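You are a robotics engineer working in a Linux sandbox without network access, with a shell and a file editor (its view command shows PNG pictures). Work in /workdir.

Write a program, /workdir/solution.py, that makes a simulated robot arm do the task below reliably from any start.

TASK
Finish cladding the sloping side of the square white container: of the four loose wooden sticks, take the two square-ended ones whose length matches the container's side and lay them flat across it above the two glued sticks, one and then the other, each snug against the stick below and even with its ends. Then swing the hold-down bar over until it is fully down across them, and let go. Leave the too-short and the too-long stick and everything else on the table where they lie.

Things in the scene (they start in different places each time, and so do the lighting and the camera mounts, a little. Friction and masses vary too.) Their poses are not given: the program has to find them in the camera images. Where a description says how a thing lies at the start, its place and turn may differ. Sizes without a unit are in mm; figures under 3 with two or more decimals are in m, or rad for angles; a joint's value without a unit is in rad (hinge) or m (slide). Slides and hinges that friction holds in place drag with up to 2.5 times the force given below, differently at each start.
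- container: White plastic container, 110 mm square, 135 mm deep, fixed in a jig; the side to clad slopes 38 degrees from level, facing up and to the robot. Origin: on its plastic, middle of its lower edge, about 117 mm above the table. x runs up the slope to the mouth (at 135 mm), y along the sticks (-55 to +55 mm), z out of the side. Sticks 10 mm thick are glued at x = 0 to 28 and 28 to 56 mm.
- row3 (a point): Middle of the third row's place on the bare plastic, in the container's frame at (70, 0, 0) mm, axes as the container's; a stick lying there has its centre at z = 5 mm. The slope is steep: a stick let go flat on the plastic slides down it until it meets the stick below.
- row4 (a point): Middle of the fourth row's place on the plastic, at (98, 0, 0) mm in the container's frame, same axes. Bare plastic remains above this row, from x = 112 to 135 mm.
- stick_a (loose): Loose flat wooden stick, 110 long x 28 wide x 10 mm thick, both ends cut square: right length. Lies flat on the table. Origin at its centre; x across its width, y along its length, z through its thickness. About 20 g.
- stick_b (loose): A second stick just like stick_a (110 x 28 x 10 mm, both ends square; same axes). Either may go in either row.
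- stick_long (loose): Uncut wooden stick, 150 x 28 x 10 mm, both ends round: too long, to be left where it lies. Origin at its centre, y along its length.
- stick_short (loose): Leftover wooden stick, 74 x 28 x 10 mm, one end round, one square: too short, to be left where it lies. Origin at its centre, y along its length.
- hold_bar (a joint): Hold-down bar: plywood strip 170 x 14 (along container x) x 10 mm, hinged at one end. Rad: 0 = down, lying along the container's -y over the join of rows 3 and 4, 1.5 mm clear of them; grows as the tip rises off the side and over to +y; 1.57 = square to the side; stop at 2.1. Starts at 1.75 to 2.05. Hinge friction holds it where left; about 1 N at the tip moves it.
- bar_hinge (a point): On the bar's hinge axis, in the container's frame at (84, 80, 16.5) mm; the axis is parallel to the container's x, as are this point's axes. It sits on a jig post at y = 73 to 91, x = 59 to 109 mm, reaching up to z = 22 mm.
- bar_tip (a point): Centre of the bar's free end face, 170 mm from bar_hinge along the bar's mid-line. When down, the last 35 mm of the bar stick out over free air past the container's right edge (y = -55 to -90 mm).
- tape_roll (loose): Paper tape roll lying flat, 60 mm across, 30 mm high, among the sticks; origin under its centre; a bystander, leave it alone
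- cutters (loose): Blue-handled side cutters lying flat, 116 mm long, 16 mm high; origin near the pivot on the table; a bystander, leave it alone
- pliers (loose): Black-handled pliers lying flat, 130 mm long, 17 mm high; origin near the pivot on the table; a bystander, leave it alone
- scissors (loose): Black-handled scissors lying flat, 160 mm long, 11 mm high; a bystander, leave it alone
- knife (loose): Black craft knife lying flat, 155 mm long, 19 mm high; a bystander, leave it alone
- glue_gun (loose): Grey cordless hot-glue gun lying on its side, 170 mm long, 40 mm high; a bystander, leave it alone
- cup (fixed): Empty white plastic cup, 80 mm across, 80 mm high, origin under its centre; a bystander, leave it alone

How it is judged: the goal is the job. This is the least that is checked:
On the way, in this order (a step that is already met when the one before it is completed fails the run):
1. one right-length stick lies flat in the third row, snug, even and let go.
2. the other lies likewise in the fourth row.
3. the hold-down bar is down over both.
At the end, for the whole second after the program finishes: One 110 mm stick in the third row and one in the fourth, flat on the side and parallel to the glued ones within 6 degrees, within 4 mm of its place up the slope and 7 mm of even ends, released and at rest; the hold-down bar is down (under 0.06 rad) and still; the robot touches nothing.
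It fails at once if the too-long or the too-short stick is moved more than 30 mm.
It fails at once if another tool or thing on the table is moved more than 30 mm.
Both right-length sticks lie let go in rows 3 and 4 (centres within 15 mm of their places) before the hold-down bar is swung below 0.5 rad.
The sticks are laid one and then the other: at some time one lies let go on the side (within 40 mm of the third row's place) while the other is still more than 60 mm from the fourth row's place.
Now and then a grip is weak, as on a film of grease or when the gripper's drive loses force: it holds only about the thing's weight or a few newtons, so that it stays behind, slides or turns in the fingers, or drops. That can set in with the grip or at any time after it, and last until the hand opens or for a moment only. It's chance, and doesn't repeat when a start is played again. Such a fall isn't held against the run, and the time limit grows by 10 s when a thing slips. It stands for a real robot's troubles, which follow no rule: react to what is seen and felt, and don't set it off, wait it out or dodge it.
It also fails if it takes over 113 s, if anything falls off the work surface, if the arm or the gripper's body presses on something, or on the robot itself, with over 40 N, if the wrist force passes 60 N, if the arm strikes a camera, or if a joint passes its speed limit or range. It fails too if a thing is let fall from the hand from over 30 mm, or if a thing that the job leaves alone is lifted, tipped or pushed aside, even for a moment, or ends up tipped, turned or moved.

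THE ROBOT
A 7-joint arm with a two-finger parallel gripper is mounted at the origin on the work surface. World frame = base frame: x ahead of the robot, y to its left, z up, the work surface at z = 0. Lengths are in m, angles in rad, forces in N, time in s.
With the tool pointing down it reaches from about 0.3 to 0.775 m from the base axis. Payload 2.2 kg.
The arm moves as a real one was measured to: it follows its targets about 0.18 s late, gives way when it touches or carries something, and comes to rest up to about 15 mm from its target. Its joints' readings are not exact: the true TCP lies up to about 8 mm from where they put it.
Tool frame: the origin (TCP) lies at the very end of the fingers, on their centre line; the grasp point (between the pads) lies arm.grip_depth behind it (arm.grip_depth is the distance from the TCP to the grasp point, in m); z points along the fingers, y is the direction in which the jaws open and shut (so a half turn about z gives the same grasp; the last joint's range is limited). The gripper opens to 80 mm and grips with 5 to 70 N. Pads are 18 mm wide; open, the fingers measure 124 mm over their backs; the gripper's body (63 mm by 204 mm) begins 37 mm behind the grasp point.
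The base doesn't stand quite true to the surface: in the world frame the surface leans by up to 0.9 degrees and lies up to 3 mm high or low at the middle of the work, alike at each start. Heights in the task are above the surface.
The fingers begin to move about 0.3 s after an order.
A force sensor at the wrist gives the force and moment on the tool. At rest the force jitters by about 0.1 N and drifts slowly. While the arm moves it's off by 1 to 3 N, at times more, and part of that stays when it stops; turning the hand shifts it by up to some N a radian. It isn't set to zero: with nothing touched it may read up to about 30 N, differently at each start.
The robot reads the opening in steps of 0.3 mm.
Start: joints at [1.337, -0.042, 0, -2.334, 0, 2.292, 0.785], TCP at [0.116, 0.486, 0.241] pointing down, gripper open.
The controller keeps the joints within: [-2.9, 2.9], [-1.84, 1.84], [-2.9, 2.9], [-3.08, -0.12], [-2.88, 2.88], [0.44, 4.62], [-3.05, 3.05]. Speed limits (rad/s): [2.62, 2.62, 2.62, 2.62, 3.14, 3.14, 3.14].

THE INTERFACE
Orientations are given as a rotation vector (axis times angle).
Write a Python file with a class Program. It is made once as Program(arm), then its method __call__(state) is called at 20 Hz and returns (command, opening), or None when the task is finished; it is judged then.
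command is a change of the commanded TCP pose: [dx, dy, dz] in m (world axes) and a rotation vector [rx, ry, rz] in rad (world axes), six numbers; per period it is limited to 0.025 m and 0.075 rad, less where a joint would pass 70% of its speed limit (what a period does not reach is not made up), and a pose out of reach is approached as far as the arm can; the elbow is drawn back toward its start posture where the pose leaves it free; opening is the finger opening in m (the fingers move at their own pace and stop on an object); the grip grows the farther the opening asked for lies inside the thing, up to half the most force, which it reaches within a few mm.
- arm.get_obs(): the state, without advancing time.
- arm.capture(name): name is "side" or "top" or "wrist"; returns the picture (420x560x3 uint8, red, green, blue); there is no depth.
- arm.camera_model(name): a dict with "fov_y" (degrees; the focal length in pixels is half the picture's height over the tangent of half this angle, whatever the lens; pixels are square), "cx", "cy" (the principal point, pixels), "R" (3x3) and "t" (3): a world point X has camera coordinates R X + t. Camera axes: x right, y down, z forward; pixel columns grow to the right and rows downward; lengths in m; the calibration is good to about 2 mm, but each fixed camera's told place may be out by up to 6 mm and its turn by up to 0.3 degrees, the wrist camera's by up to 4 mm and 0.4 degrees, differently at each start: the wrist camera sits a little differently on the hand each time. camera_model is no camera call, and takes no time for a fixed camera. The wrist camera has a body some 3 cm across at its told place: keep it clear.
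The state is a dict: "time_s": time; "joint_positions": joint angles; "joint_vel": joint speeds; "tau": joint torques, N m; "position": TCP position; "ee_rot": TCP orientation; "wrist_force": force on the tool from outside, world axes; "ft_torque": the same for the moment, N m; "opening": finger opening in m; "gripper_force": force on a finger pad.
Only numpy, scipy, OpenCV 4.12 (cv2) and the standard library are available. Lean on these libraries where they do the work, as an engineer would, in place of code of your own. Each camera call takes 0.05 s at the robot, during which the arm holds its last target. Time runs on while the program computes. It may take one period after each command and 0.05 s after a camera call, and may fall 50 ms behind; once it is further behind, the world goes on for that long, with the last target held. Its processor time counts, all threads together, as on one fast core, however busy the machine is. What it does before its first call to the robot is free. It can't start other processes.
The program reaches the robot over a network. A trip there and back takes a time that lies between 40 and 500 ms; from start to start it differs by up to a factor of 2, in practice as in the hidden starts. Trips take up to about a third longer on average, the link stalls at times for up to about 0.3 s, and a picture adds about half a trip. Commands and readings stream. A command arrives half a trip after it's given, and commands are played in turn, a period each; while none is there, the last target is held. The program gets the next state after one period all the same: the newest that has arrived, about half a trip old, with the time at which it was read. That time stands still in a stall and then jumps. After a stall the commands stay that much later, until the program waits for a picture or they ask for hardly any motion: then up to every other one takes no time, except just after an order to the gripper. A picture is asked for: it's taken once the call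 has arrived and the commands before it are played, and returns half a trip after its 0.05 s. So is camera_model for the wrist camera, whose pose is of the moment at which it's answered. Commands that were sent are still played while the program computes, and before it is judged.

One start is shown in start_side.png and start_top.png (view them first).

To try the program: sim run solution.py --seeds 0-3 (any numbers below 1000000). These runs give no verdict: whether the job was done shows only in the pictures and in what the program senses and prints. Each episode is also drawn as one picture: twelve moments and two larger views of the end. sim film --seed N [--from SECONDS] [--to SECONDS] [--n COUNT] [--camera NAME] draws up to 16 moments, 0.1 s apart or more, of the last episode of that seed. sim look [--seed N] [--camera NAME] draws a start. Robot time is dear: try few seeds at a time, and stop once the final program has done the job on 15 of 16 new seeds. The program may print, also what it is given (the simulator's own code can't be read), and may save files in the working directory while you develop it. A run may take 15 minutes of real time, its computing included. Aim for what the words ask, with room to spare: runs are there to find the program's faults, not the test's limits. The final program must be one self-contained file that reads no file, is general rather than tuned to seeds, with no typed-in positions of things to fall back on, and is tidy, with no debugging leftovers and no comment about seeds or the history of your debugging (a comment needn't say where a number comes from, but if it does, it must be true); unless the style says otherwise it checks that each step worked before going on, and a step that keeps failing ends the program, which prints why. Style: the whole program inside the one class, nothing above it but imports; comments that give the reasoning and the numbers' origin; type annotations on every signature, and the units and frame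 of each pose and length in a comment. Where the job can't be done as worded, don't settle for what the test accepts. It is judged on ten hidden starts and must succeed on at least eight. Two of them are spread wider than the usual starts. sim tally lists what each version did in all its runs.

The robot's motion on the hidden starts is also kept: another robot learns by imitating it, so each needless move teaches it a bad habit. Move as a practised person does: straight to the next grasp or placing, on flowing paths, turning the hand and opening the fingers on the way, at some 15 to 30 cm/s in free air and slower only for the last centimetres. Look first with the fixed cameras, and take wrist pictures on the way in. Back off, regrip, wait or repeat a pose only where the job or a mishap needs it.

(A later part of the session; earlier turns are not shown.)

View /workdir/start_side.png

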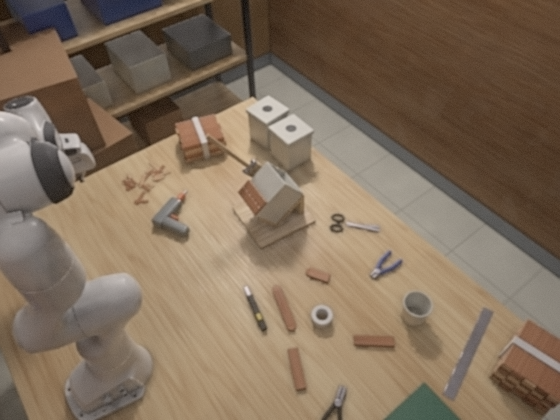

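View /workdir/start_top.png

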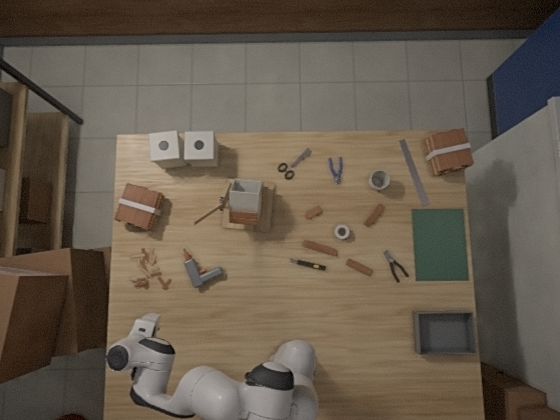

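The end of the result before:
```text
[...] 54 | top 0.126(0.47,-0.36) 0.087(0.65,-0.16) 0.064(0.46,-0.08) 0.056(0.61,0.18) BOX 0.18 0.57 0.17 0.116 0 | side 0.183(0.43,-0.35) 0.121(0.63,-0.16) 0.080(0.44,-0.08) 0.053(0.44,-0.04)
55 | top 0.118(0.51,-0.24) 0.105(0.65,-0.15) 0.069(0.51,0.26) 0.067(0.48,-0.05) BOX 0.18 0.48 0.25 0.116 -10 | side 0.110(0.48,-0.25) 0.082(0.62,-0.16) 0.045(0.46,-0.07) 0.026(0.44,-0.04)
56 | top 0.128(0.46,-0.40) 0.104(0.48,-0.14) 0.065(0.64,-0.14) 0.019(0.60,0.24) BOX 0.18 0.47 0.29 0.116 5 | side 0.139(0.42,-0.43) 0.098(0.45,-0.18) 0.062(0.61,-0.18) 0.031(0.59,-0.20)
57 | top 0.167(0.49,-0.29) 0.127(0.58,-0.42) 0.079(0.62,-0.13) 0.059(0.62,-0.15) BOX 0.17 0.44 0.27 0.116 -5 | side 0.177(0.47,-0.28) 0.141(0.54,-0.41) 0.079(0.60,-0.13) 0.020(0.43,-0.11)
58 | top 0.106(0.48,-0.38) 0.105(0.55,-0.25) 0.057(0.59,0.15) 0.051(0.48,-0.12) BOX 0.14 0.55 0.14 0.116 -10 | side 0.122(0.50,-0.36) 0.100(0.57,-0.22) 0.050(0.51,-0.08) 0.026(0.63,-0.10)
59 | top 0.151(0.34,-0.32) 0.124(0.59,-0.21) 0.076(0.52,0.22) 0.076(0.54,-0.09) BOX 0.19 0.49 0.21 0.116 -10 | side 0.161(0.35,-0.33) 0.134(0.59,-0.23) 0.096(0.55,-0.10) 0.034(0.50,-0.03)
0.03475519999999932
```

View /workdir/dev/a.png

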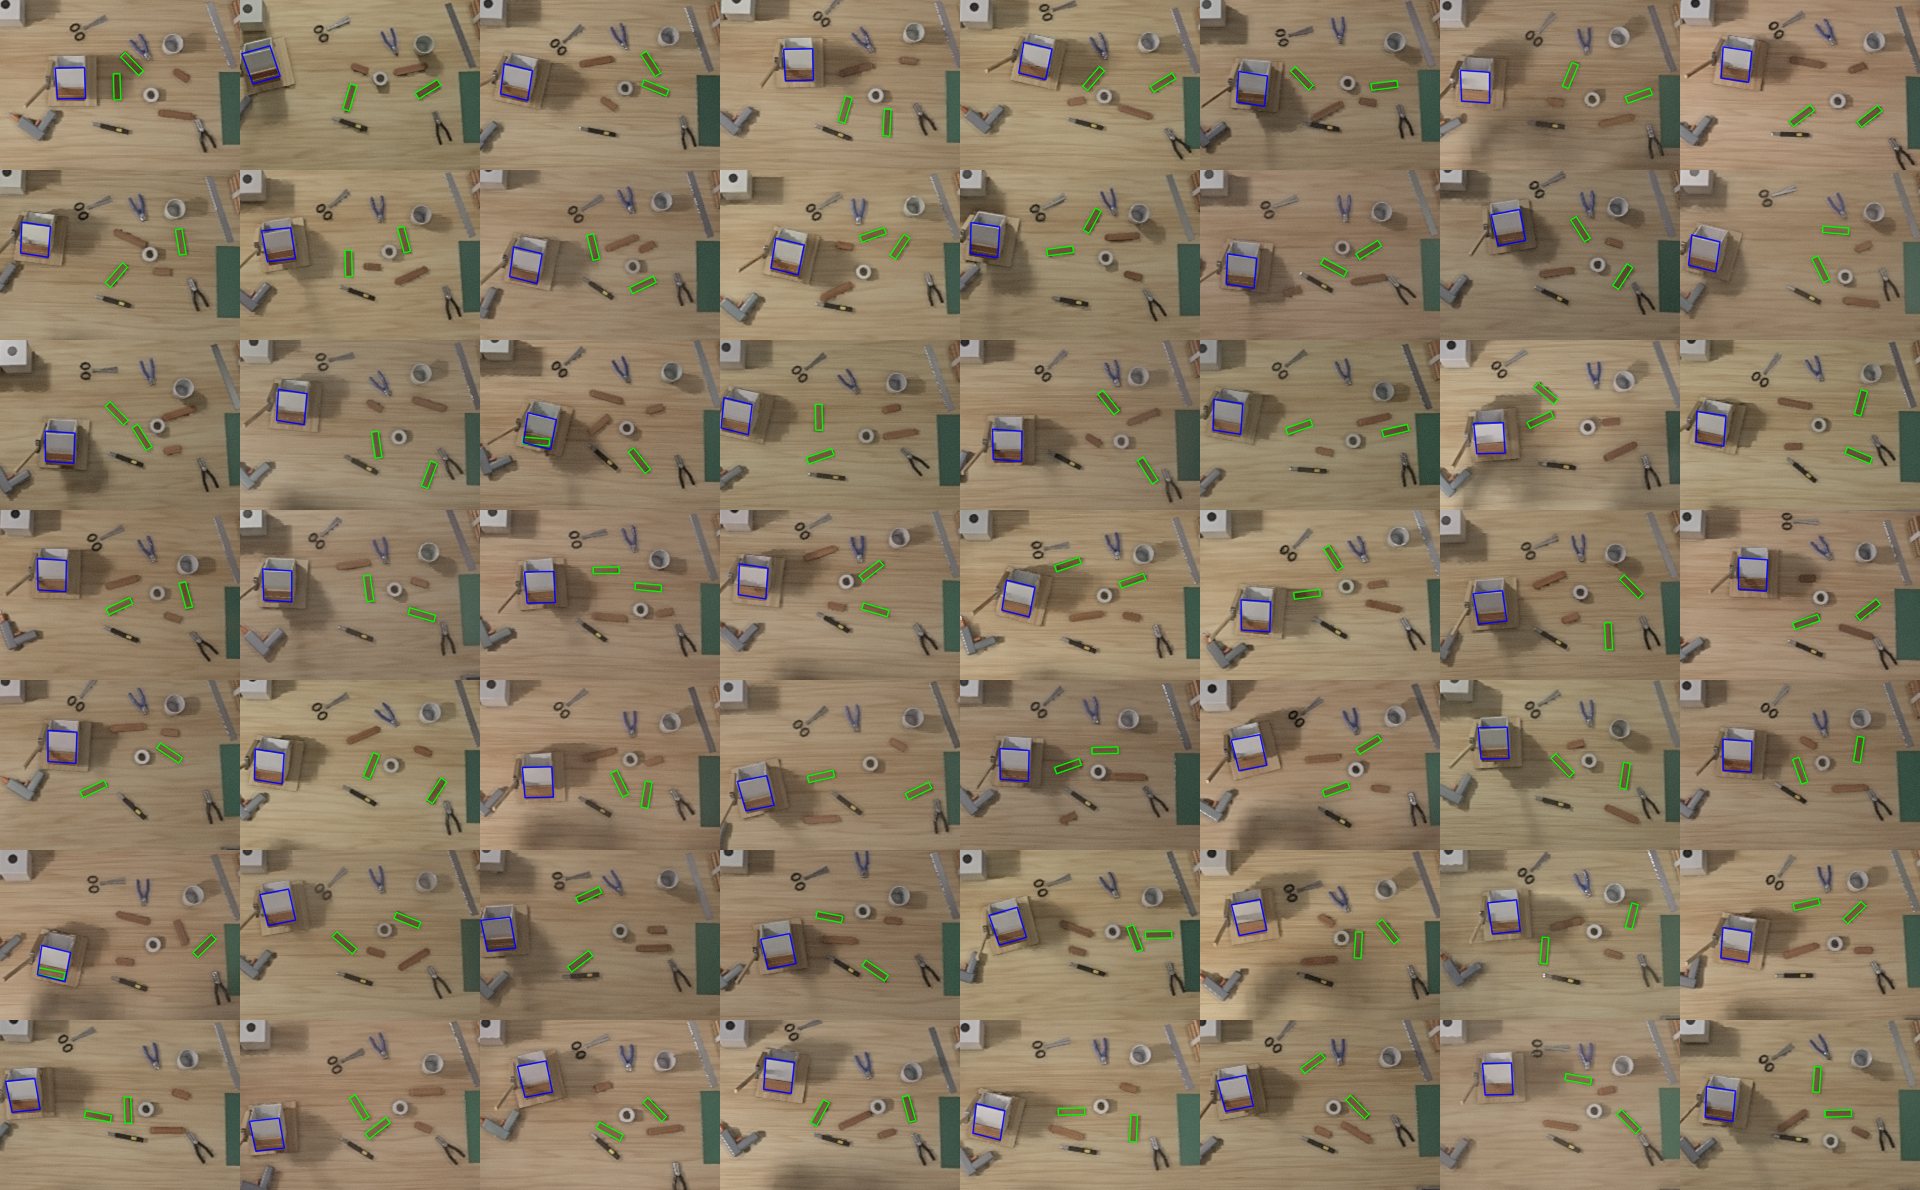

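```bash
cd /workdir; (sed '/^if __name__/,$d' dev/per.py; cat <<'E'
def orient(yaw,tilt): return Rotation.from_rotvec([*tilt,0])*Rotation.from_rotvec([0,0,yaw])*Rotation.from_rotvec([np.pi,0,0])
def vec(p,R,near):
    z=-R[:,2];ax=np.cross([0,0,1],z);ax*=np.arctan2(np.linalg.norm(ax),z[2])/max(np.linalg.norm(ax),1e-9)
    x=Rotation.from_rotvec(-ax).apply(R[:,0]);yaw=np.arctan2(x[1],x[0]);yaw=near+(yaw-near+np.pi)%(2*np.pi)-np.pi
    return np.r_[p,yaw,ax[:2]]
HAND=rz(np.pi/2)@np.diag([1,-1,-1.])
def lean(t): return Rotation.from_rotvec([t,0,0]).as_matrix()@HAND
class Program:
    def __init__(s,arm): s.arm=arm;s.g=s.run();s.log=[];s.pics=[];s.open=.08;s.tag=''
    def __call__(s,st):
        s.st=st;r=next(s.g,None)
        if r is None: pickle.dump((s.log,s.pics),open('/workdir/dev/data.pkl','wb'));return None
        s.log.append(dict(st,cmd=s.cur.copy(),tag=s.tag,op=s.open));return r
    def step(s,q):
        c=np.r_[q[:3]-s.cur[:3],(orient(q[3],q[4:])*orient(s.cur[3],s.cur[4:]).inv()).as_rotvec()];s.cur=q.copy();return c,s.open
    def move(s,legs,w=11):
        P=[s.cur];
        for q,v in legs:
            d=q-P[-1];n=int(max(np.linalg.norm(d[:3])/v,np.linalg.norm(d[3:])/1.1)/.05)+1;P+=list(np.linspace(P[-1],q,n+1)[1:])
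        P=np.array([P[0]]*(w-1)+P+[P[-1]]*(w-1));k=np.hanning(w+2)[1:-1];k/=k.sum()
        for q in np.array([np.convolve(c,k,'valid') for c in P.T]).T: yield s.step(q)
    def wait(s,n):
        for _ in range(n): yield s.step(s.cur)
    def pic(s,n):
        a=s.arm.get_obs();im=s.arm.capture(n);b=s.arm.get_obs();m=s.arm.camera_model(n);s.pics.append((s.tag,n,im,m,a,b,s.arm.get_obs()));return View(im,m)
    def touch(s,d,F=7):
        f0=s.st['wrist_force']
        for i in range(90):
            if -(s.st['wrist_force']-f0)@d>F:break
            yield s.step(s.cur+np.r_[d*.0005,0,0,0])
    def run(s):
        s.cur=vec(s.st['position'],Rotation.from_rotvec(s.st['ee_rot']).as_matrix(),1.3)
        top=s.pic('top');s.pic('side');s.pic('wrist')
        _,c,a=find_sticks(top,np.array([.53,-.13,.01]),.4)[0];_,o,b=find_box(top);B=rz(b)@SL
        a=(a+np.pi/2)%np.pi-np.pi/2;R=rz(a)@lean(np.radians(15));print(c,a,o,b)
        up=np.array([0,0,1.]);at=lambda h:vec(c*[1,1,0]+up*h,R,1.57)
        s.tag='go';yield from s.move([(vec(np.array([.38,.1,.27]),R,1.57),.3),(at(.15),.3),(at(.075),.2)])
        s.tag='hover';s.pic('wrist');yield from s.wait(10);s.pic('wrist');s.open=.055
        s.tag='down';yield from s.move([(at(.02),.12)]);yield from s.wait(10);s.pic('wrist')
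        s.tag='touch';yield from s.touch(-up);yield from s.wait(10);s.pic('wrist')
        s.tag='back';yield from s.move([(s.cur+[0,0,.005,0,0,0],.02)],5);yield from s.wait(10)
        s.tag='close';s.open=.02;yield from s.wait(25);s.pic('wrist')
        Rp=B@lean(np.radians(15));on=lambda x,y,z:vec(o+B@[x,y,z],Rp,1.57)
        s.tag='carry';yield from s.move([(at(.18),.25),(on(.088,-.03,.08),.25),(on(.088,0,.05),.15)])
        s.tag='hover2';s.pic('wrist');yield from s.wait(10);s.pic('wrist');s.pic('side');s.pic('top')
        s.tag='down2';yield from s.move([(on(.088,0,.018),.1)]);yield from s.wait(10);s.pic('wrist')
        s.tag='touch2';yield from s.touch(-B[:,2],5);yield from s.wait(10);s.pic('wrist')
        s.tag='open';s.open=.034;yield from s.wait(15);s.pic('wrist')
        s.tag='up';yield from s.move([(on(.088,0,.05),.1)]);yield from s.wait(10);s.pic('wrist')
        s.tag='up2';s.open=0;yield from s.move([(on(.084,0,.12),.2)]);yield from s.wait(10);s.pic('wrist');s.pic('side');s.pic('top')
E
) > dev/data.py; sim run dev/data.py --seeds 0; python3 - <<'E'
import pickle,cv2,numpy as np
log,pics=pickle.load(open('/workdir/dev/data.pkl','rb'))
ims=[]
for t,n,im,m,a,b,c in pics:
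    print(t,n,a['time_s'],b['time_s'],c['time_s'],np.round((c['position']-b['position'])*1e3,2),np.round((b['position']-a['position'])*1e3,2))
    if n=='wrist' and t: im=im[...,::-1].copy();cv2.putText(im,t,(5,20),0,.7,(0,255,0),2);ims.append(im)
cv2.imwrite('/workdir/dev/a.png',np.vstack([np.hstack(ims[i:i+3]) for i in range(0,12,3)]))
E
```

View /workdir/dev/a.png

```text
seed 0: ran (34.41 s, 0.06 s of it while the program computed)
  peaks (forces smoothed over 0.04 s; joint_speed as a share of its limit): {'wrist_N': 16.57, 'joint_speed': 0.69}
  printed:
    [ 0.54218808 -0.0810056   0.01      ] 1.4660765716752366 [0.4818714  0.104      0.11552296] 0.0
seed 0 drawn, picture: /workdir/pics/film_3_0.png
1 run
 top 0.0 0.225 0.225 [0. 0. 0.] [0.   0.01 0.01]
 side 0.225 0.525 0.525 [0. 0. 0.] [ 0.01 -0.01 -0.01]
 wrist 0.525 0.875 1.0417 [-0.01 -0.01 -0.01] [-0.  0.  0.]
hover wrist 4.6083 4.9583 5.1583 [ 2.42 -1.28  0.83] [  0.96   3.29 -33.66]
hover wrist 5.65 6.0 6.1667 [ 0.22 -0.26  0.16] [ 0.68 -2.23 -3.16]
down wrist 7.7083 8.05 8.2333 [ 0.06 -0.1  -0.11] [ 0.68 -0.3  -0.51]
touch wrist 12.0917 12.4333 12.6 [ 0.   -0.   -0.01] [ 0.02  0.   -0.03]
close wrist 14.8833 15.2333 15.4083 [-0.  0. -0.] [ 0.   -0.01  0.  ]
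hover2 wrist 18.6 19.0083 19.1833 [ 1.21  0.61 -0.87] [ 12.02  15.21 -13.02]
hover2 wrist 19.6833 20.025 20.1833 [-0.  0.  0.] [-0.04  0.19  0.02]
hover2 side 20.1833 20.5417 20.5417 [0. 0. 0.] [ 0.03 -0.11  0.  ]
hover2 top 20.5417 20.8083 20.8083 [0. 0. 0.] [-0.    0.01 -0.  ]
down2 wrist 22.15 22.7 22.9333 [0.04 0.05 0.06] [0.81 0.09 0.79]
touch2 wrist 25.7417 26.2417 26.4417 [0.01 0.   0.  ] [0.2  0.12 0.12]
open wrist 27.1833 27.6417 27.825 [0. 0. 0.] [0.03 0.02 0.02]
up wrist 29.5 30.0417 30.3167 [-0.01 -0.01 -0.03] [-2.89  1.23 -0.48]
up2 wrist 31.7667 32.225 32.3833 [ 0.05 -0.19 -0.01] [ 0.02 -1.4  -0.59]
up2 side 32.3833 32.6833 32.6833 [0. 0. 0.] [-0.    0.   -0.01]
up2 top 32.6833 33.025 33.025 [0. 0. 0.] [-0.   -0.   -0.01]
```

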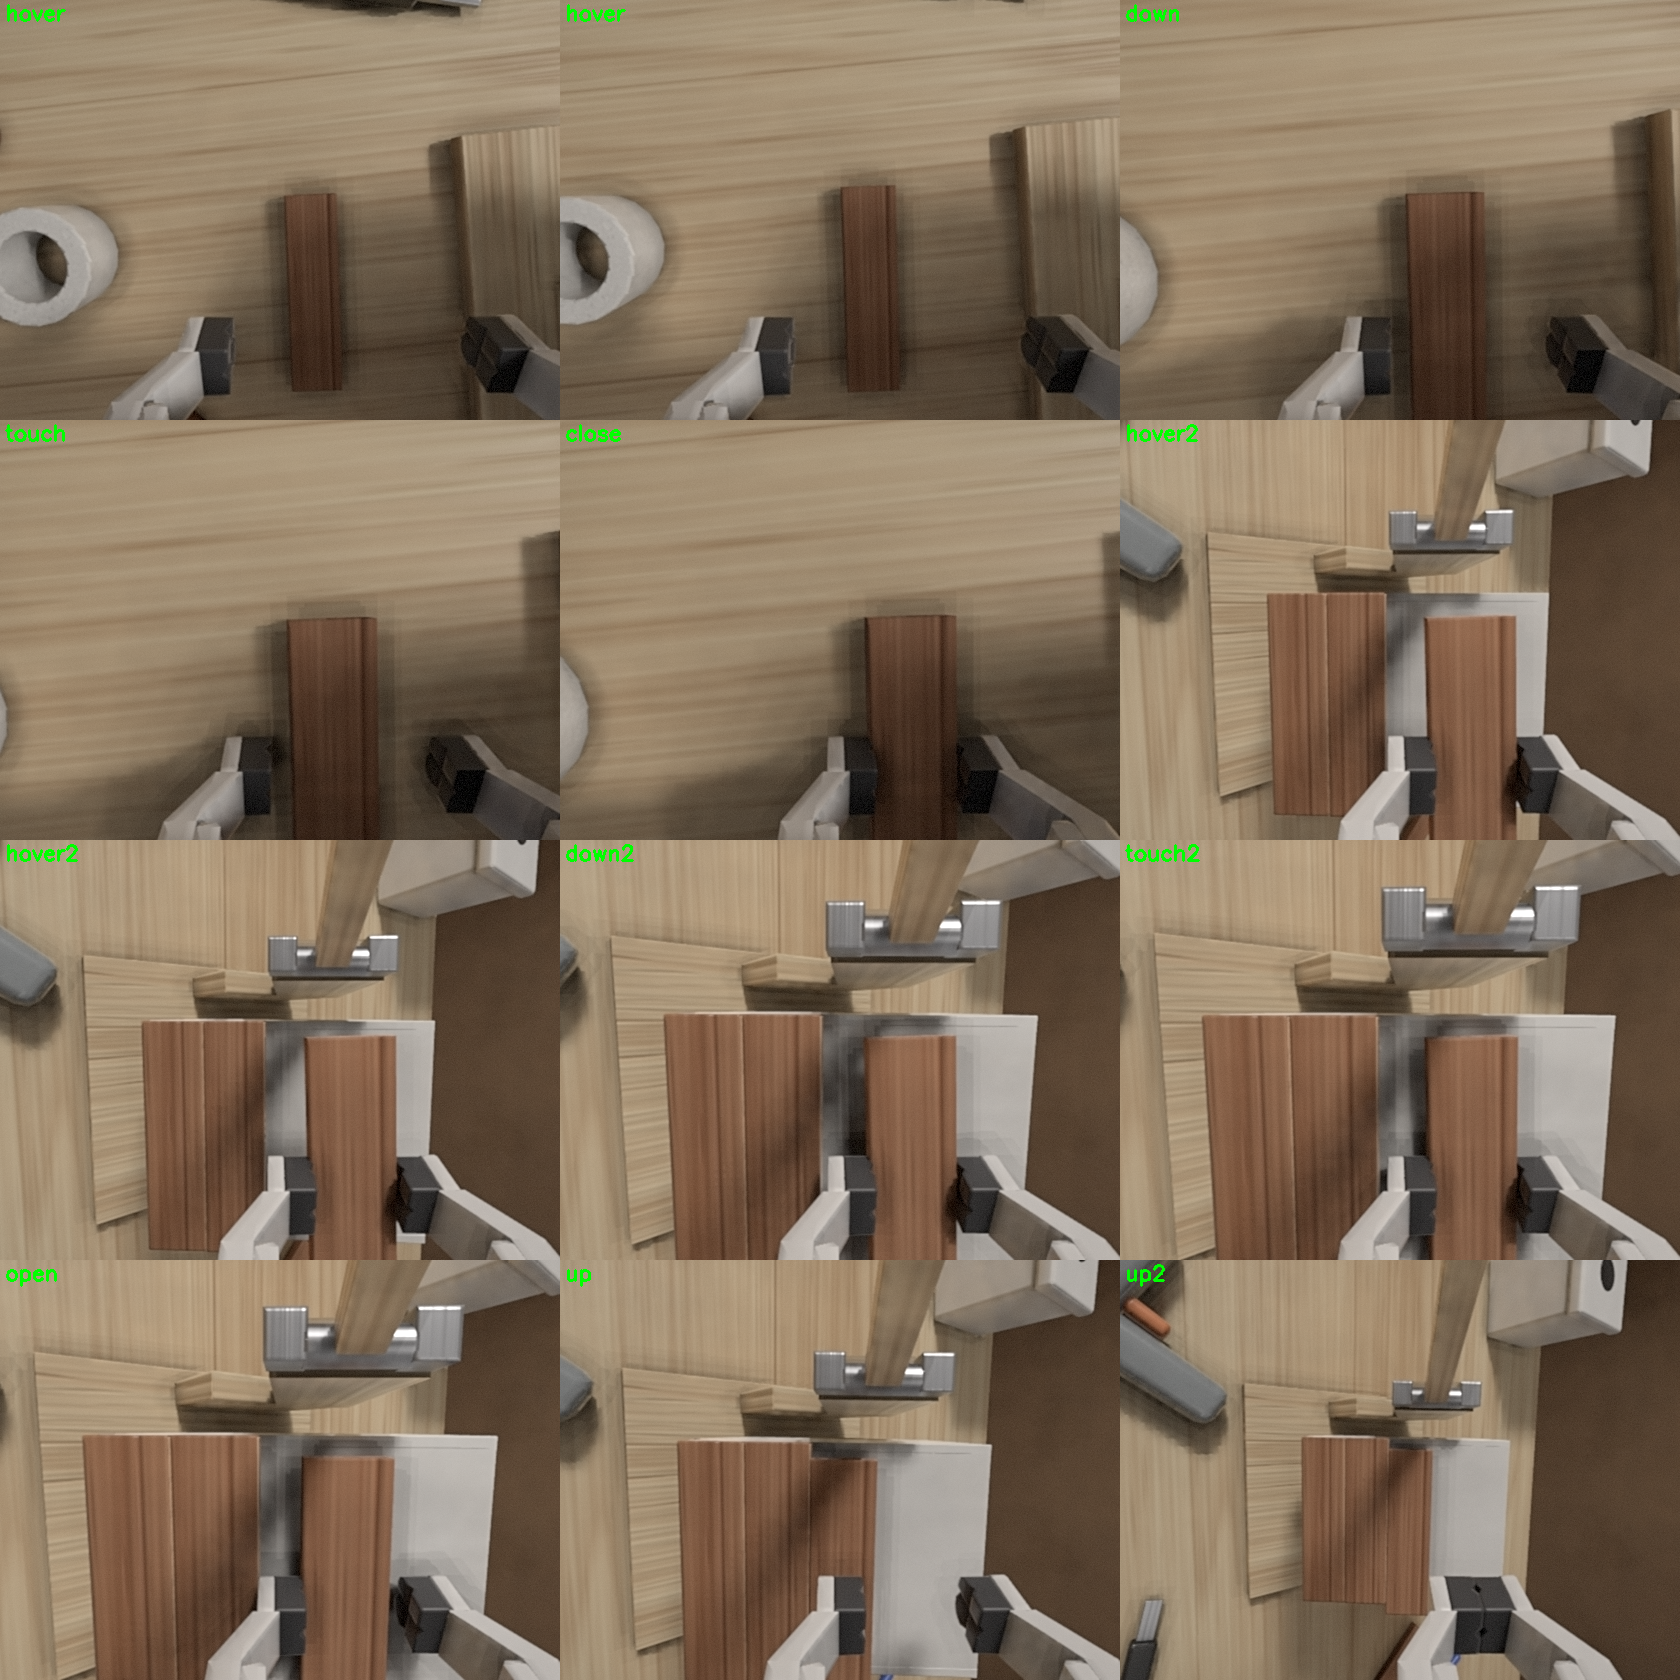

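```bash
cd /workdir; python3 - <<'E'
import pickle,numpy as np,sys
sys.path.insert(0,'dev')
from data import *
np.set_printoptions(precision=1,suppress=True,linewidth=200,floatmode='fixed')
log,pics=pickle.load(open('/workdir/dev/data.pkl','rb'))
for i,l in enumerate(log):
    if i%3 and l['tag'] not in('hover','hover2'): continue
    q=l['cmd'];e=(Rotation.from_rotvec(l['ee_rot'])*orient(q[3],q[4:]).inv()).as_rotvec()
    print(i,l['tag'],'%.2f'%l['time_s'],q[:3]*1e3,'err',(l['position']-q[:3])*1e3,np.degrees(e),'F',l['wrist_force']-log[0]['wrist_force'],'%.1f %.1f'%(l['opening']*1e3,l['gripper_force']))
E
```

```text
0 go 0.00 [115.8 486.2 239.6] err [-0.0 -0.0 -0.0] [0.0 0.0 0.0] F [0.0 0.0 0.0] 80.4 0.0
3 go 1.25 [117.4 483.8 239.8] err [-1.7  2.4 -0.2] [-0.0 -0.1 -0.6] F [-0.0 -0.1 -0.1] 80.4 0.0
6 go 1.41 [127.9 468.6 241.0] err [-12.1  17.6  -1.4] [-0.1 -0.7 -4.4] F [ 0.1 -0.0 -0.0] 80.4 0.0
9 go 1.55 [148.9 437.8 243.4] err [-33.1  48.4  -3.8] [ -0.4  -1.9 -12.2] F [ 0.1 -0.1 -0.0] 80.4 0.0
12 go 1.72 [173.6 401.7 246.2] err [-56.8  83.6  -7.4] [ -1.1  -3.2 -20.6] F [-0.6  1.3  0.1] 80.1 0.0
15 go 1.85 [198.4 365.5 249.1] err [-72.1 111.3 -13.4] [ -2.2  -4.4 -26.0] F [-0.6  0.9 -0.8] 79.9 0.0
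18 go 2.00 [223.1 329.3 251.9] err [-71.6 122.8 -17.3] [ -3.2  -5.1 -27.9] F [-0.7  0.9 -0.3] 79.9 0.0
21 go 2.16 [247.9 293.1 254.8] err [-63.4 120.7 -16.2] [ -3.9  -5.2 -28.0] F [-1.0  0.4 -1.0] 79.9 0.0
24 go 2.32 [272.7 256.9 257.6] err [-60.4 115.4 -13.6] [ -4.5  -4.6 -27.8] F [-1.1  1.6  2.1] 79.9 0.0
27 go 2.45 [297.4 220.7 260.5] err [-65.3 118.2 -12.6] [ -5.1  -4.0 -29.0] F [-1.0  1.1 -0.4] 79.9 0.0
30 go 2.62 [322.2 184.5 263.3] err [-62.8 110.6 -11.8] [ -5.5  -3.4 -27.4] F [-0.7 -0.6 -0.2] 79.9 0.0
33 go 2.77 [347.0 148.3 266.1] err [-64.9 111.2 -11.9] [ -6.3  -3.3 -27.7] F [ 0.6  1.9 -1.3] 79.9 0.0
36 go 2.91 [371.9 113.2 265.7] err [-69.4 110.1 -10.9] [ -6.5  -3.0 -26.8] F [-0.3 -1.1 -0.4] 79.9 0.0
39 go 3.06 [397.1  81.5 255.9] err [-74.0 104.4  -0.1] [ -5.3  -2.2 -21.5] F [-0.5 -0.2  1.2] 79.9 0.0
42 go 3.21 [422.7  52.4 238.4] err [-78.9  97.8  22.5] [ -2.6  -1.2 -13.3] F [-1.8 -1.7  0.4] 79.9 0.0
45 go 3.34 [448.3  23.8 219.5] err [-85.1  95.5  44.5] [ 0.0 -0.7 -7.1] F [-1.1 -2.2  0.1] 79.9 0.0
48 go 3.51 [473.9  -4.8 200.5] err [-85.7  85.6  56.8] [ 1.1 -0.6 -2.5] F [-0.4 -0.8 -0.5] 79.9 0.0
51 go 3.67 [499.5 -33.4 181.6] err [-88.0  84.3  60.7] [ 1.4 -0.1 -1.2] F [-2.1 -1.0  0.2] 79.9 0.0
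54 go 3.82 [523.4 -60.0 162.0] err [-87.2  85.0  62.0] [ 1.4 -0.1 -1.0] F [ 0.2 -0.6  0.1] 79.9 0.0
57 go 3.97 [538.3 -76.6 139.2] err [-76.1  72.8  66.1] [ 1.1 -0.1 -1.0] F [-1.6 -0.9 -0.5] 79.9 0.0
60 go 4.12 [542.1 -80.9 112.6] err [-53.9  48.0  74.5] [ 0.5 -0.1 -1.0] F [-0.4 -2.1  0.5] 79.9 0.0
63 go 4.24 [542.2 -81.0  88.7] err [-34.2  25.9  81.8] [ 0.0  0.1 -0.9] F [-0.4 -2.0  1.3] 79.9 0.0
66 go 4.42 [542.2 -81.0  76.9] err [-15.2   4.5  63.2] [-0.5  0.5 -0.8] F [-1.4 -1.6  0.2] 79.9 0.0
69 go 4.56 [542.2 -81.0  75.0] err [-10.5   0.1  39.3] [-0.8  0.8 -0.7] F [-0.3  0.0 -1.0] 79.9 0.0
70 hover 4.61 [542.2 -81.0  75.0] err [-10.0   0.1  29.9] [-1.0  1.0 -0.6] F [-0.9 -0.5 -0.1] 79.9 0.0
71 hover 5.20 [542.2 -81.0  75.0] err [-6.3  2.1 -2.8] [-0.3  1.0 -0.4] F [-1.6 -1.3  0.3] 79.9 0.0
72 hover 5.25 [542.2 -81.0  75.0] err [-6.1  2.2 -2.7] [-0.3  1.0 -0.4] F [-1.5 -1.4  0.5] 79.9 0.0
73 hover 5.29 [542.2 -81.0  75.0] err [-6.0  2.3 -2.6] [-0.3  1.0 -0.4] F [-1.3 -1.0  0.4] 79.9 0.0
74 hover 5.34 [542.2 -81.0  75.0] err [-6.0  2.5 -2.6] [-0.3  1.0 -0.4] F [-1.4 -0.7  0.2] 79.9 0.0
75 hover 5.40 [542.2 -81.0  75.0] err [-6.0  2.7 -2.7] [-0.3  1.0 -0.4] F [-1.5 -0.6 -0.0] 79.9 0.0
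76 hover 5.46 [542.2 -81.0  75.0] err [-6.0  2.9 -2.7] [-0.3  1.0 -0.4] F [-1.5 -1.1  0.4] 79.9 0.0
77 hover 5.50 [542.2 -81.0  75.0] err [-5.9  3.2 -2.9] [-0.2  1.0 -0.4] F [-1.6 -1.0  0.2] 79.9 0.0
78 hover 5.54 [542.2 -81.0  75.0] err [-5.9  3.6 -3.2] [-0.1  1.0 -0.4] F [-1.2 -0.8  0.3] 79.9 0.0
79 hover 5.58 [542.2 -81.0  75.0] err [-5.8  3.9 -3.4] [-0.0  1.0 -0.4] F [-1.4 -0.6  0.3] 79.9 0.0
81 down 6.22 [542.2 -81.0  74.9] err [-4.7  1.8 -6.9] [0.6 1.1 0.7] F [-1.3 -1.1  0.0] 79.9 0.0
84 down 6.38 [542.2 -81.0  72.5] err [-4.5  2.3 -4.2] [0.6 1.1 0.7] F [-0.9 -0.5  0.0] 79.9 0.0
87 down 6.51 [542.2 -81.0  62.9] err [-4.5  2.5  5.4] [0.6 1.1 0.7] F [-1.5 -0.8  0.2] 79.9 0.0
90 down 6.67 [542.2 -81.0  47.5] err [-4.5  2.8 20.2] [0.5 1.1 0.8] F [-1.0 -0.5  0.3] 79.9 0.0
93 down 6.78 [542.2 -81.0  32.1] err [-4.3  2.8 34.3] [0.6 1.1 0.8] F [-1.7 -0.8  0.2] 71.6 0.0
96 down 6.96 [542.2 -81.0  22.5] err [-3.3  3.1 39.8] [0.8 0.8 0.7] F [-1.6 -1.1  1.1] 56.4 0.0
99 down 7.11 [542.2 -81.0  20.1] err [-3.6  3.1 30.4] [0.9 0.6 0.6] F [-1.4 -0.3  1.1] 55.2 0.0
102 down 7.28 [542.2 -81.0  20.0] err [-6.1  3.1 12.0] [0.8 0.7 0.7] F [-1.3 -1.2 -0.7] 54.9 0.0
105 down 7.42 [542.2 -81.0  20.0] err [-8.3  3.3  0.6] [0.7 0.9 0.7] F [-1.9 -0.5 -0.5] 54.9 0.0
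108 down 7.55 [542.2 -81.0  20.0] err [-8.6  3.5 -2.0] [0.7 1.0 0.7] F [-1.0 -0.4  0.0] 54.9 0.0
111 touch 7.71 [542.2 -81.0  19.5] err [-7.2  3.3 -1.2] [0.6 0.9 0.7] F [-1.1 -0.3  0.1] 54.9 0.0
114 touch 8.41 [542.2 -81.0  18.0] err [-6.4  3.1 -0.3] [0.7 1.0 0.7] F [-1.3 -0.8  0.5] 54.9 0.0
117 touch 8.55 [542.2 -81.0  16.5] err [-6.3  3.2  1.1] [0.7 1.0 0.7] F [-1.3 -0.7  0.4] 54.9 0.0
120 touch 8.69 [542.2 -81.0  15.0] err [-6.3  3.4  2.4] [0.7 1.0 0.7] F [-1.3 -0.8  0.3] 54.9 0.0
123 touch 8.86 [542.2 -81.0  13.5] err [-6.2  3.4  3.4] [0.7 0.9 0.7] F [-1.3 -0.7  0.1] 54.9 0.0
126 touch 8.99 [542.2 -81.0  12.0] err [-6.2  3.2  4.5] [0.7 0.9 0.7] F [-1.4 -1.0  0.5] 54.9 0.0
129 touch 9.16 [542.2 -81.0  10.5] err [-6.2  3.2  5.5] [0.7 0.9 0.7] F [-1.3 -0.8  0.3] 54.9 0.0
132 touch 9.31 [542.2 -81.0   9.0] err [-6.3  3.2  5.8] [0.7 0.9 0.7] F [-1.3 -1.1  0.4] 54.9 0.0
135 touch 9.41 [542.2 -81.0   7.5] err [-6.4  3.2  6.2] [0.7 0.9 0.7] F [-1.4 -0.8  0.5] 54.9 0.0
138 touch 9.60 [542.2 -81.0   6.0] err [-6.8  3.3  5.6] [0.7 0.9 0.7] F [-1.0 -1.1  0.7] 54.9 0.0
141 touch 9.75 [542.2 -81.0   4.5] err [-7.0  3.3  5.7] [0.7 0.9 0.7] F [-1.3 -1.3  0.2] 54.9 0.0
144 touch 9.87 [542.2 -81.0   3.0] err [-7.2  3.3  6.2] [0.7 0.9 0.7] F [-1.3 -0.9  0.3] 54.9 0.0
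147 touch 10.04 [542.2 -81.0   1.5] err [-7.4  3.4  6.1] [0.7 0.9 0.7] F [-1.6 -0.6  0.2] 54.9 0.0
150 touch 10.19 [542.2 -81.0  -0.0] err [-7.7  3.4  6.1] [0.7 0.9 0.7] F [-1.2 -0.4  0.4] 54.9 0.0
153 touch 10.34 [542.2 -81.0  -1.5] err [-7.9  3.4  6.1] [0.7 0.9 0.7] F [-1.3 -1.0  0.2] 54.9 0.0
156 touch 10.51 [542.2 -81.0  -3.0] err [-7.8  3.4  6.5] [0.7 0.9 0.7] F [-1.7 -0.4  2.0] 54.9 0.9
159 touch 10.65 [542.2 -81.0  -4.5] err [-7.8  3.4  7.9] [0.6 0.9 0.7] F [-1.7 -0.5  2.5] 54.9 1.1
162 touch 10.78 [542.2 -81.0  -6.0] err [-7.8  3.4  9.4] [0.6 0.9 0.7] F [-1.9 -0.6  3.0] 54.9 1.3
165 touch 10.95 [542.2 -81.0  -7.5] err [-7.7  3.4 10.7] [0.6 0.9 0.6] F [-2.0 -0.4  3.9] 54.9 1.8
168 touch 11.10 [542.2 -81.0  -9.0] err [-7.7  3.4 12.1] [0.6 0.9 0.6] F [-2.3 -0.5  4.7] 54.9 2.2
171 touch 11.23 [542.2 -81.0 -10.5] err [-7.7  3.4 13.5] [0.6 0.9 0.6] F [-2.6 -0.2  5.4] 54.9 2.7
174 touch 11.41 [542.2 -81.0 -12.0] err [-7.7  3.4 14.9] [0.6 0.9 0.6] F [-2.9 -0.4  6.4] 54.9 3.2
177 touch 11.53 [542.2 -81.0 -13.5] err [-7.7  3.4 16.4] [0.6 0.9 0.6] F [-3.1 -0.3  7.1] 54.9 3.5
180 touch 11.70 [542.2 -81.0 -13.5] err [-7.7  3.4 16.3] [0.5 0.9 0.5] F [-3.3 -0.2  8.2] 54.9 4.1
183 touch 11.85 [542.2 -81.0 -13.5] err [-7.7  3.4 16.3] [0.5 0.9 0.5] F [-3.4 -0.2  9.2] 54.9 4.5
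186 touch 12.01 [542.2 -81.0 -13.5] err [-7.7  3.4 16.3] [0.5 0.9 0.5] F [-3.4 -0.2  9.4] 54.9 4.7
189 back 12.65 [542.2 -81.0 -13.4] err [-7.6  3.4 16.2] [0.5 1.0 0.5] F [-3.9  0.1 10.5] 54.9 5.2
192 back 12.81 [542.2 -81.0 -11.8] err [-7.6  3.4 14.6] [0.5 1.0 0.5] F [-3.8  0.3 10.5] 54.9 5.2
195 back 12.93 [542.2 -81.0  -9.4] err [-7.6  3.4 12.1] [0.5 1.0 0.5] F [-4.0  0.1 10.5] 54.9 5.2
198 back 13.10 [542.2 -81.0  -8.5] err [-7.6  3.4 11.2] [0.5 1.0 0.5] F [-4.1  0.2 10.4] 54.9 5.2
201 back 13.26 [542.2 -81.0  -8.5] err [-7.6  3.4 11.2] [0.5 1.0 0.5] F [-4.4  0.1 10.4] 54.9 5.2
204 back 13.40 [542.2 -81.0  -8.5] err [-7.5  3.4 11.2] [0.4 1.0 0.5] F [-4.8  0.1 10.5] 54.9 5.2
207 back 13.54 [542.2 -81.0  -8.5] err [-7.5  3.4 11.2] [0.4 1.0 0.5] F [-5.0  0.2 10.7] 54.9 5.3
210 close 13.68 [542.2 -81.0  -8.5] err [-7.5  3.4 11.2] [0.4 1.0 0.5] F [-5.0  0.3 10.9] 54.9 5.4
213 close 13.85 [542.2 -81.0  -8.5] err [-7.5  3.4 11.2] [0.4 1.0 0.5] F [-5.1  0.2 11.1] 54.9 5.5
216 close 13.99 [542.2 -81.0  -8.5] err [-7.5  3.4 11.2] [0.4 1.0 0.5] F [-5.2  0.2 11.3] 54.9 5.5
219 close 14.15 [542.2 -81.0  -8.5] err [-7.5  3.4 11.2] [0.4 1.0 0.5] F [-5.4  0.4 11.4] 54.9 5.6
222 close 14.31 [542.2 -81.0  -8.5] err [-7.9 -0.7 11.3] [0.2 1.0 0.4] F [-2.7 -2.9  6.2] 44.1 2.9
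225 close 14.45 [542.2 -81.0  -8.5] err [-7.5 -3.5 11.3] [0.2 0.8 0.1] F [-2.1 -3.1  5.9] 30.2 3.0
228 close 14.60 [542.2 -81.0  -8.5] err [-7.3 -3.4 11.3] [0.2 0.8 0.2] F [-2.7 -3.4  6.6] 27.7 36.0
231 close 14.72 [542.2 -81.0  -8.5] err [-7.3 -3.4 11.3] [0.2 0.8 0.2] F [-2.7 -3.6  6.6] 27.7 36.0
234 carry 14.88 [542.2 -81.0  -8.5] err [-7.3 -3.4 11.3] [0.2 0.8 0.2] F [-2.8 -3.6  6.5] 27.7 36.0
237 carry 15.57 [542.2 -81.0  -6.1] err [-7.3 -3.4  8.9] [0.1 0.8 0.3] F [-2.9 -3.7  7.0] 27.7 35.9
240 carry 15.72 [542.2 -81.0   8.7] err [-7.3 -3.4 -5.9] [0.1 0.8 0.3] F [-2.8 -3.7  6.9] 27.7 35.9
243 carry 15.82 [542.2 -81.0  38.8] err [ -7.3  -3.4 -36.0] [0.1 0.8 0.3] F [-2.9 -3.7  6.7] 27.7 35.9
246 carry 16.02 [542.2 -81.0  74.0] err [ -7.1  -3.5 -71.0] [0.1 0.8 0.3] F [-4.2 -3.3  4.6] 27.7 35.5
249 carry 16.18 [542.2 -81.0 109.3] err [  -4.2   -0.8 -102.0] [0.3 0.4 0.5] F [-1.3 -0.8 -1.1] 27.7 34.7
252 carry 16.32 [542.1 -80.7 144.0] err [  -0.2    1.7 -116.5] [0.5 0.4 0.9] F [-0.8 -0.5 -1.1] 27.7 34.7
255 carry 16.40 [541.0 -76.6 171.1] err [   3.2   -2.1 -124.0] [0.7 1.7 3.0] F [-2.7 -1.9  0.1] 27.7 34.7
258 carry 16.61 [538.2 -65.7 184.5] err [  9.3 -12.5 -80.7] [1.0 4.8 8.6] F [-1.1 -1.1  0.2] 27.7 34.7
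261 carry 16.77 [534.4 -51.0 190.2] err [ 13.3 -26.7 -46.2] [ 0.5  8.7 15.7] F [-2.2 -0.6  1.0] 27.7 34.7
264 carry 16.92 [530.5 -36.0 195.3] err [ 19.1 -40.2 -26.2] [-1.3 11.5 21.1] F [-0.4 -1.2  0.2] 27.7 34.7
267 carry 17.05 [526.6 -21.0 200.4] err [ 21.6 -47.3 -19.0] [-3.2 13.3 24.2] F [-0.3 -1.7  1.3] 27.7 34.7
270 carry 17.19 [522.7  -6.0 205.5] err [ 23.6 -48.5 -19.8] [-5.2 13.3 25.3] F [-0.6 -1.2 -0.1] 27.7 34.7
273 carry 17.35 [518.8   9.0 210.6] err [ 23.6 -45.9 -22.1] [-7.2 12.6 24.9] F [-1.3 -0.6 -0.8] 27.7 34.7
276 carry 17.52 [514.9  24.0 215.7] err [ 22.8 -42.8 -22.0] [-8.9 11.5 23.6] F [-0.8  1.3 -2.0] 27.7 34.7
279 carry 17.65 [511.0  39.0 220.8] err [ 22.8 -43.9 -22.0] [-11.0  11.3  23.9] F [-0.8  0.9 -0.9] 27.7 34.7
282 carry 17.82 [507.2  54.0 225.9] err [ 21.6 -41.4 -20.9] [-12.4  10.2  22.2] F [-0.6 -0.6 -0.1] 27.7 34.7
285 carry 17.96 [505.3  69.0 228.4] err [ 19.0 -41.5 -18.6] [-13.4   9.3  20.6] F [-2.0  1.7  1.3] 27.7 34.7
288 carry 18.12 [509.0  83.9 223.8] err [ 10.0 -39.1  -8.2] [-10.6   7.3  14.4] F [-0.5  0.4 -0.6] 27.7 34.7
291 carry 18.25 [515.9  96.7 214.9] err [ -2.4 -37.7   5.1] [-6.6  4.8  8.6] F [-0.8 -0.5 -0.4] 27.7 34.7
294 carry 18.38 [519.8 103.0 209.9] err [-14.4 -33.7  10.6] [-3.3  3.1  4.4] F [-0.3  0.7  1.3] 27.7 34.7
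297 carry 18.57 [520.4 104.0 209.1] err [-19.4 -17.9  11.7] [0.1 1.1 1.4] F [-1.7  0.5  0.7] 27.7 34.7
298 hover2 18.60 [520.4 104.0 209.1] err [-18.9 -16.0  11.6] [0.3 0.9 1.3] F [-2.0  1.0 -0.1] 27.7 34.7
299 hover2 19.23 [520.4 104.0 209.1] err [-5.5 -0.2 -2.1] [0.7 1.2 0.9] F [-0.6  0.5  0.2] 27.7 34.7
300 hover2 19.28 [520.4 104.0 209.1] err [-5.4 -0.2 -2.0] [0.7 1.1 0.9] F [-0.6  0.4 -0.1] 27.7 34.7
301 hover2 19.32 [520.4 104.0 209.1] err [-5.3 -0.2 -2.0] [0.7 1.1 0.9] F [-0.5  0.3 -0.2] 27.7 34.7
302 hover2 19.37 [520.4 104.0 209.1] err [-5.3 -0.2 -2.0] [0.7 1.1 0.9] F [-0.7  0.2 -0.2] 27.7 34.7
303 hover2 19.41 [520.4 104.0 209.1] err [-5.3 -0.2 -1.9] [0.7 1.1 0.9] F [-0.6  0.3 -0.2] 27.7 34.7
304 hover2 19.47 [520.4 104.0 209.1] err [-5.3 -0.2 -1.9] [0.7 1.1 0.9] F [-0.7  0.2 -0.1] 27.7 34.7
305 hover2 19.52 [520.4 104.0 209.1] err [-5.3 -0.2 -1.9] [0.7 1.1 0.9] F [-0.5  0.1 -0.2] 27.7 34.7
306 hover2 19.59 [520.4 104.0 209.1] err [-5.4 -0.0 -1.9] [0.7 1.1 0.9] F [-0.4  0.5 -0.1] 27.7 34.7
307 hover2 19.64 [520.4 104.0 209.1] err [-5.4  0.1 -1.9] [0.7 1.1 0.9] F [-0.5  0.6  0.1] 27.7 34.7
309 down2 20.86 [520.5 104.0 209.1] err [-5.5  0.3 -1.9] [0.6 1.1 0.9] F [-0.3  0.2  0.1] 27.7 34.7
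312 down2 21.02 [521.7 104.0 207.4] err [-6.7  0.3 -0.3] [0.6 1.1 0.9] F [-0.4  0.3  0.1] 27.7 34.7
315 down2 21.18 [526.6 104.0 201.2] err [-11.6   0.2   6.0] [0.6 1.1 0.9] F [-0.4  0.3  0.1] 27.7 34.7
318 down2 21.33 [533.9 104.0 191.8] err [-19.0   0.2  15.3] [0.6 1.1 0.9] F [-0.3  0.4  0.2] 27.7 34.7
321 down2 21.48 [538.8 104.0 185.5] err [-23.4   0.2  21.0] [0.7 1.0 0.8] F [-0.8  0.3  0.3] 27.7 34.7
324 down2 21.64 [540.1 104.0 183.9] err [-21.1  -0.3  17.6] [0.5 0.9 0.6] F [-0.6  1.1  0.0] 27.7 34.7
327 down2 21.77 [540.1 104.0 183.9] err [-16.0  -1.3  10.0] [0.2 1.0 0.5] F [-0.2  1.0 -0.0] 27.7 34.7
330 down2 21.93 [540.1 104.0 183.9] err [-10.1  -2.3   1.4] [-0.2  1.3  0.3] F [-0.2  0.3  0.9] 27.7 34.7
333 down2 22.06 [540.1 104.0 183.9] err [-7.5 -2.3 -1.9] [-0.3  1.4  0.3] F [-0.4  0.1 -0.0] 27.7 34.7
336 touch2 22.15 [540.4 104.0 183.5] err [-7.0 -2.1 -2.0] [-0.4  1.4  0.3] F [-0.4  0.2 -0.4] 27.7 34.7
339 touch2 23.09 [541.4 104.0 182.3] err [-7.1 -2.0  0.0] [-0.6  1.2  0.4] F [-0.3  0.2 -0.1] 27.7 34.7
342 touch2 23.23 [542.3 104.0 181.1] err [-8.0 -2.0  1.2] [-0.6  1.2  0.4] F [-0.5  0.4 -0.1] 27.7 34.7
345 touch2 23.38 [543.2 104.0 179.9] err [-8.8 -2.0  2.4] [-0.5  1.2  0.4] F [-0.4  0.3 -0.1] 27.7 34.7
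348 touch2 23.55 [544.1 104.0 178.8] err [-9.5 -1.9  3.1] [-0.4  1.2  0.3] F [-0.2  0.3  0.1] 27.7 34.7
351 touch2 23.68 [545.1 104.0 177.6] err [-9.9 -1.8  3.4] [-0.3  1.3  0.3] F [-1.2 -0.1  0.1] 27.7 34.7
354 touch2 23.81 [546.0 104.0 176.4] err [-10.1  -1.7   3.4] [-0.3  1.3  0.3] F [-0.2  0.2 -0.1] 27.7 34.7
357 touch2 23.97 [546.9 104.0 175.2] err [-10.0  -1.7   3.2] [-0.3  1.3  0.3] F [-0.5  0.2 -0.4] 27.7 34.7
360 touch2 24.06 [547.8 104.0 174.0] err [-10.3  -1.7   3.6] [-0.3  1.3  0.3] F [-0.4  0.2 -0.7] 27.7 34.7
363 touch2 24.06 [548.8 104.0 172.9] err [-11.3  -1.7   4.8] [-0.3  1.3  0.3] F [-0.4  0.2 -0.7] 27.7 34.7
366 touch2 24.44 [549.7 104.0 171.7] err [-10.2  -1.7   3.4] [-0.3  1.3  0.3] F [-0.7 -0.3  0.4] 27.7 34.7
369 touch2 24.59 [550.6 104.0 170.5] err [-10.7  -1.7   4.2] [-0.3  1.3  0.2] F [-0.5  0.4  0.6] 27.7 34.7
372 touch2 24.72 [551.5 104.0 169.3] err [-11.2  -1.7   5.0] [-0.2  1.3  0.3] F [-2.0  0.0  0.9] 27.7 34.7
375 touch2 24.89 [552.4 104.0 168.1] err [-11.9  -1.8   5.8] [-0.2  1.3  0.3] F [-2.6  0.0  1.5] 27.7 34.8
378 touch2 25.00 [553.4 104.0 166.9] err [-12.7  -1.8   6.8] [-0.2  1.2  0.3] F [-3.0 -0.4  2.0] 27.7 34.8
381 touch2 25.18 [554.3 104.0 165.8] err [-13.3  -1.8   7.6] [-0.2  1.2  0.3] F [-4.0 -0.6  2.8] 27.7 34.8
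384 touch2 25.32 [554.3 104.0 165.8] err [-13.2  -1.9   7.5] [-0.1  1.1  0.3] F [-4.9 -0.5  3.6] 27.7 35.1
387 touch2 25.45 [554.3 104.0 165.8] err [-13.2  -1.9   7.3] [-0.1  1.1  0.3] F [-5.4 -0.8  4.3] 27.7 35.3
390 touch2 25.64 [554.3 104.0 165.8] err [-13.1  -1.9   7.2] [-0.1  1.1  0.3] F [-6.8 -0.9  5.5] 27.7 35.6
393 open 26.48 [554.3 104.0 165.8] err [-12.9  -1.7   7.3] [-0.2  1.0  0.4] F [-8.4 -1.2  6.3] 27.7 36.4
396 open 26.63 [554.3 104.0 165.8] err [-12.9  -1.7   7.3] [-0.2  1.0  0.4] F [-8.4 -1.1  6.2] 27.7 36.4
399 open 26.78 [554.3 104.0 165.8] err [-12.9  -1.7   7.3] [-0.2  0.9  0.4] F [-8.7 -1.4  6.4] 27.7 36.5
402 open 26.92 [554.3 104.0 165.8] err [-12.9  -1.7   7.3] [-0.2  0.9  0.4] F [-4.0 -0.3  1.5] 28.0 2.6
405 open 26.92 [554.3 104.0 165.8] err [-12.9  -1.7   7.3] [-0.2  0.9  0.4] F [-4.0 -0.3  1.5] 28.0 2.6
408 up 27.90 [554.3 104.0 165.8] err [-12.9  -1.6   6.7] [-0.3  0.9  0.4] F [-8.2 -0.2  5.1] 33.5 15.7
411 up 28.02 [553.0 104.0 167.4] err [-11.7  -1.6   5.1] [-0.3  0.9  0.4] F [-8.2 -0.2  5.0] 33.5 15.7
414 up 28.20 [548.1 104.0 173.7] err [-6.7 -1.6 -1.2] [-0.3  0.9  0.4] F [-8.5 -0.1  5.0] 33.5 15.7
417 up 28.30 [540.2 104.0 183.8] err [  1.2  -1.6 -11.3] [-0.3  0.9  0.4] F [-7.8  0.1  4.4] 33.5 14.6
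420 up 28.42 [531.8 104.0 194.6] err [  9.6  -1.6 -22.0] [-0.3  0.9  0.4] F [-6.7 -0.0  3.0] 33.8 13.5
423 up 28.42 [524.6 104.0 203.8] err [ 16.8  -1.6 -31.2] [-0.3  0.9  0.4] F [-6.7 -0.0  3.0] 33.8 13.5
426 up 28.80 [521.0 104.0 208.4] err [ 20.4  -1.6 -35.7] [-0.4  0.9  0.4] F [-4.3 -0.6  0.7] 33.8 11.6
429 up 28.93 [520.4 104.0 209.1] err [ 20.8  -1.6 -35.9] [-0.5  0.9  0.6] F [-2.3 -0.2  0.1] 33.8 0.8
432 up 29.09 [520.4 104.0 209.1] err [ 20.7  -1.4 -28.5] [-0.7  0.6  0.9] F [ 0.5 -0.2  0.1] 34.0 0.1
435 up 29.24 [520.4 104.0 209.1] err [ 16.4  -1.2 -17.5] [-0.8  0.4  0.8] F [-0.4 -0.8 -0.1] 34.0 0.0
438 up 29.39 [520.4 104.0 209.1] err [10.7 -0.2 -8.5] [-0.6  0.2  0.9] F [-1.2  0.3  0.4] 34.0 0.0
441 up2 30.37 [520.4 104.0 209.2] err [ 4.7  1.8 -6.0] [-0.4  0.4  1.1] F [-0.3  0.3  0.3] 34.0 0.0
444 up2 30.53 [517.8 104.0 212.1] err [ 7.3  1.9 -9.0] [-0.4  0.4  1.1] F [-0.2  0.3  0.3] 34.0 0.0
447 up2 30.69 [507.7 104.0 223.6] err [ 17.3   1.9 -20.4] [-0.4  0.4  1.1] F [-0.3  0.2  0.3] 34.0 0.0
450 up2 30.82 [491.9 104.0 241.6] err [ 33.2   1.8 -38.4] [-0.4  0.4  1.1] F [-0.2  0.2  0.4] 33.5 0.0
453 up2 30.97 [479.3 104.0 256.0] err [ 44.6   1.3 -51.4] [-0.6  0.6  1.1] F [-0.5  0.1 -0.2] 21.7 0.0
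456 up2 31.14 [474.6 104.0 261.4] err [ 42.1   1.0 -46.3] [-1.1  1.0  1.0] F [-0.6  0.1  0.2] 4.3 0.0
459 up2 31.27 [474.2 104.0 261.8] err [ 33.4   1.8 -31.6] [-1.2  1.0  0.9] F [-0.0  1.2 -1.2] 0.5 0.0
462 up2 31.43 [474.2 104.0 261.8] err [ 19.6   4.1 -12.5] [-0.8  0.8  1.0] F [-1.2 -0.6  1.1] 0.5 0.0
465 up2 31.58 [474.2 104.0 261.8] err [ 8.5  3.4 -3.8] [-0.3  0.6  1.1] F [-1.3  0.2  0.5] 0.5 0.0
468 up2 31.73 [474.2 104.0 261.8] err [ 4.2  2.2 -3.2] [-0.2  0.6  1.2] F [-0.6  0.4  0.8] 0.5 0.0
```

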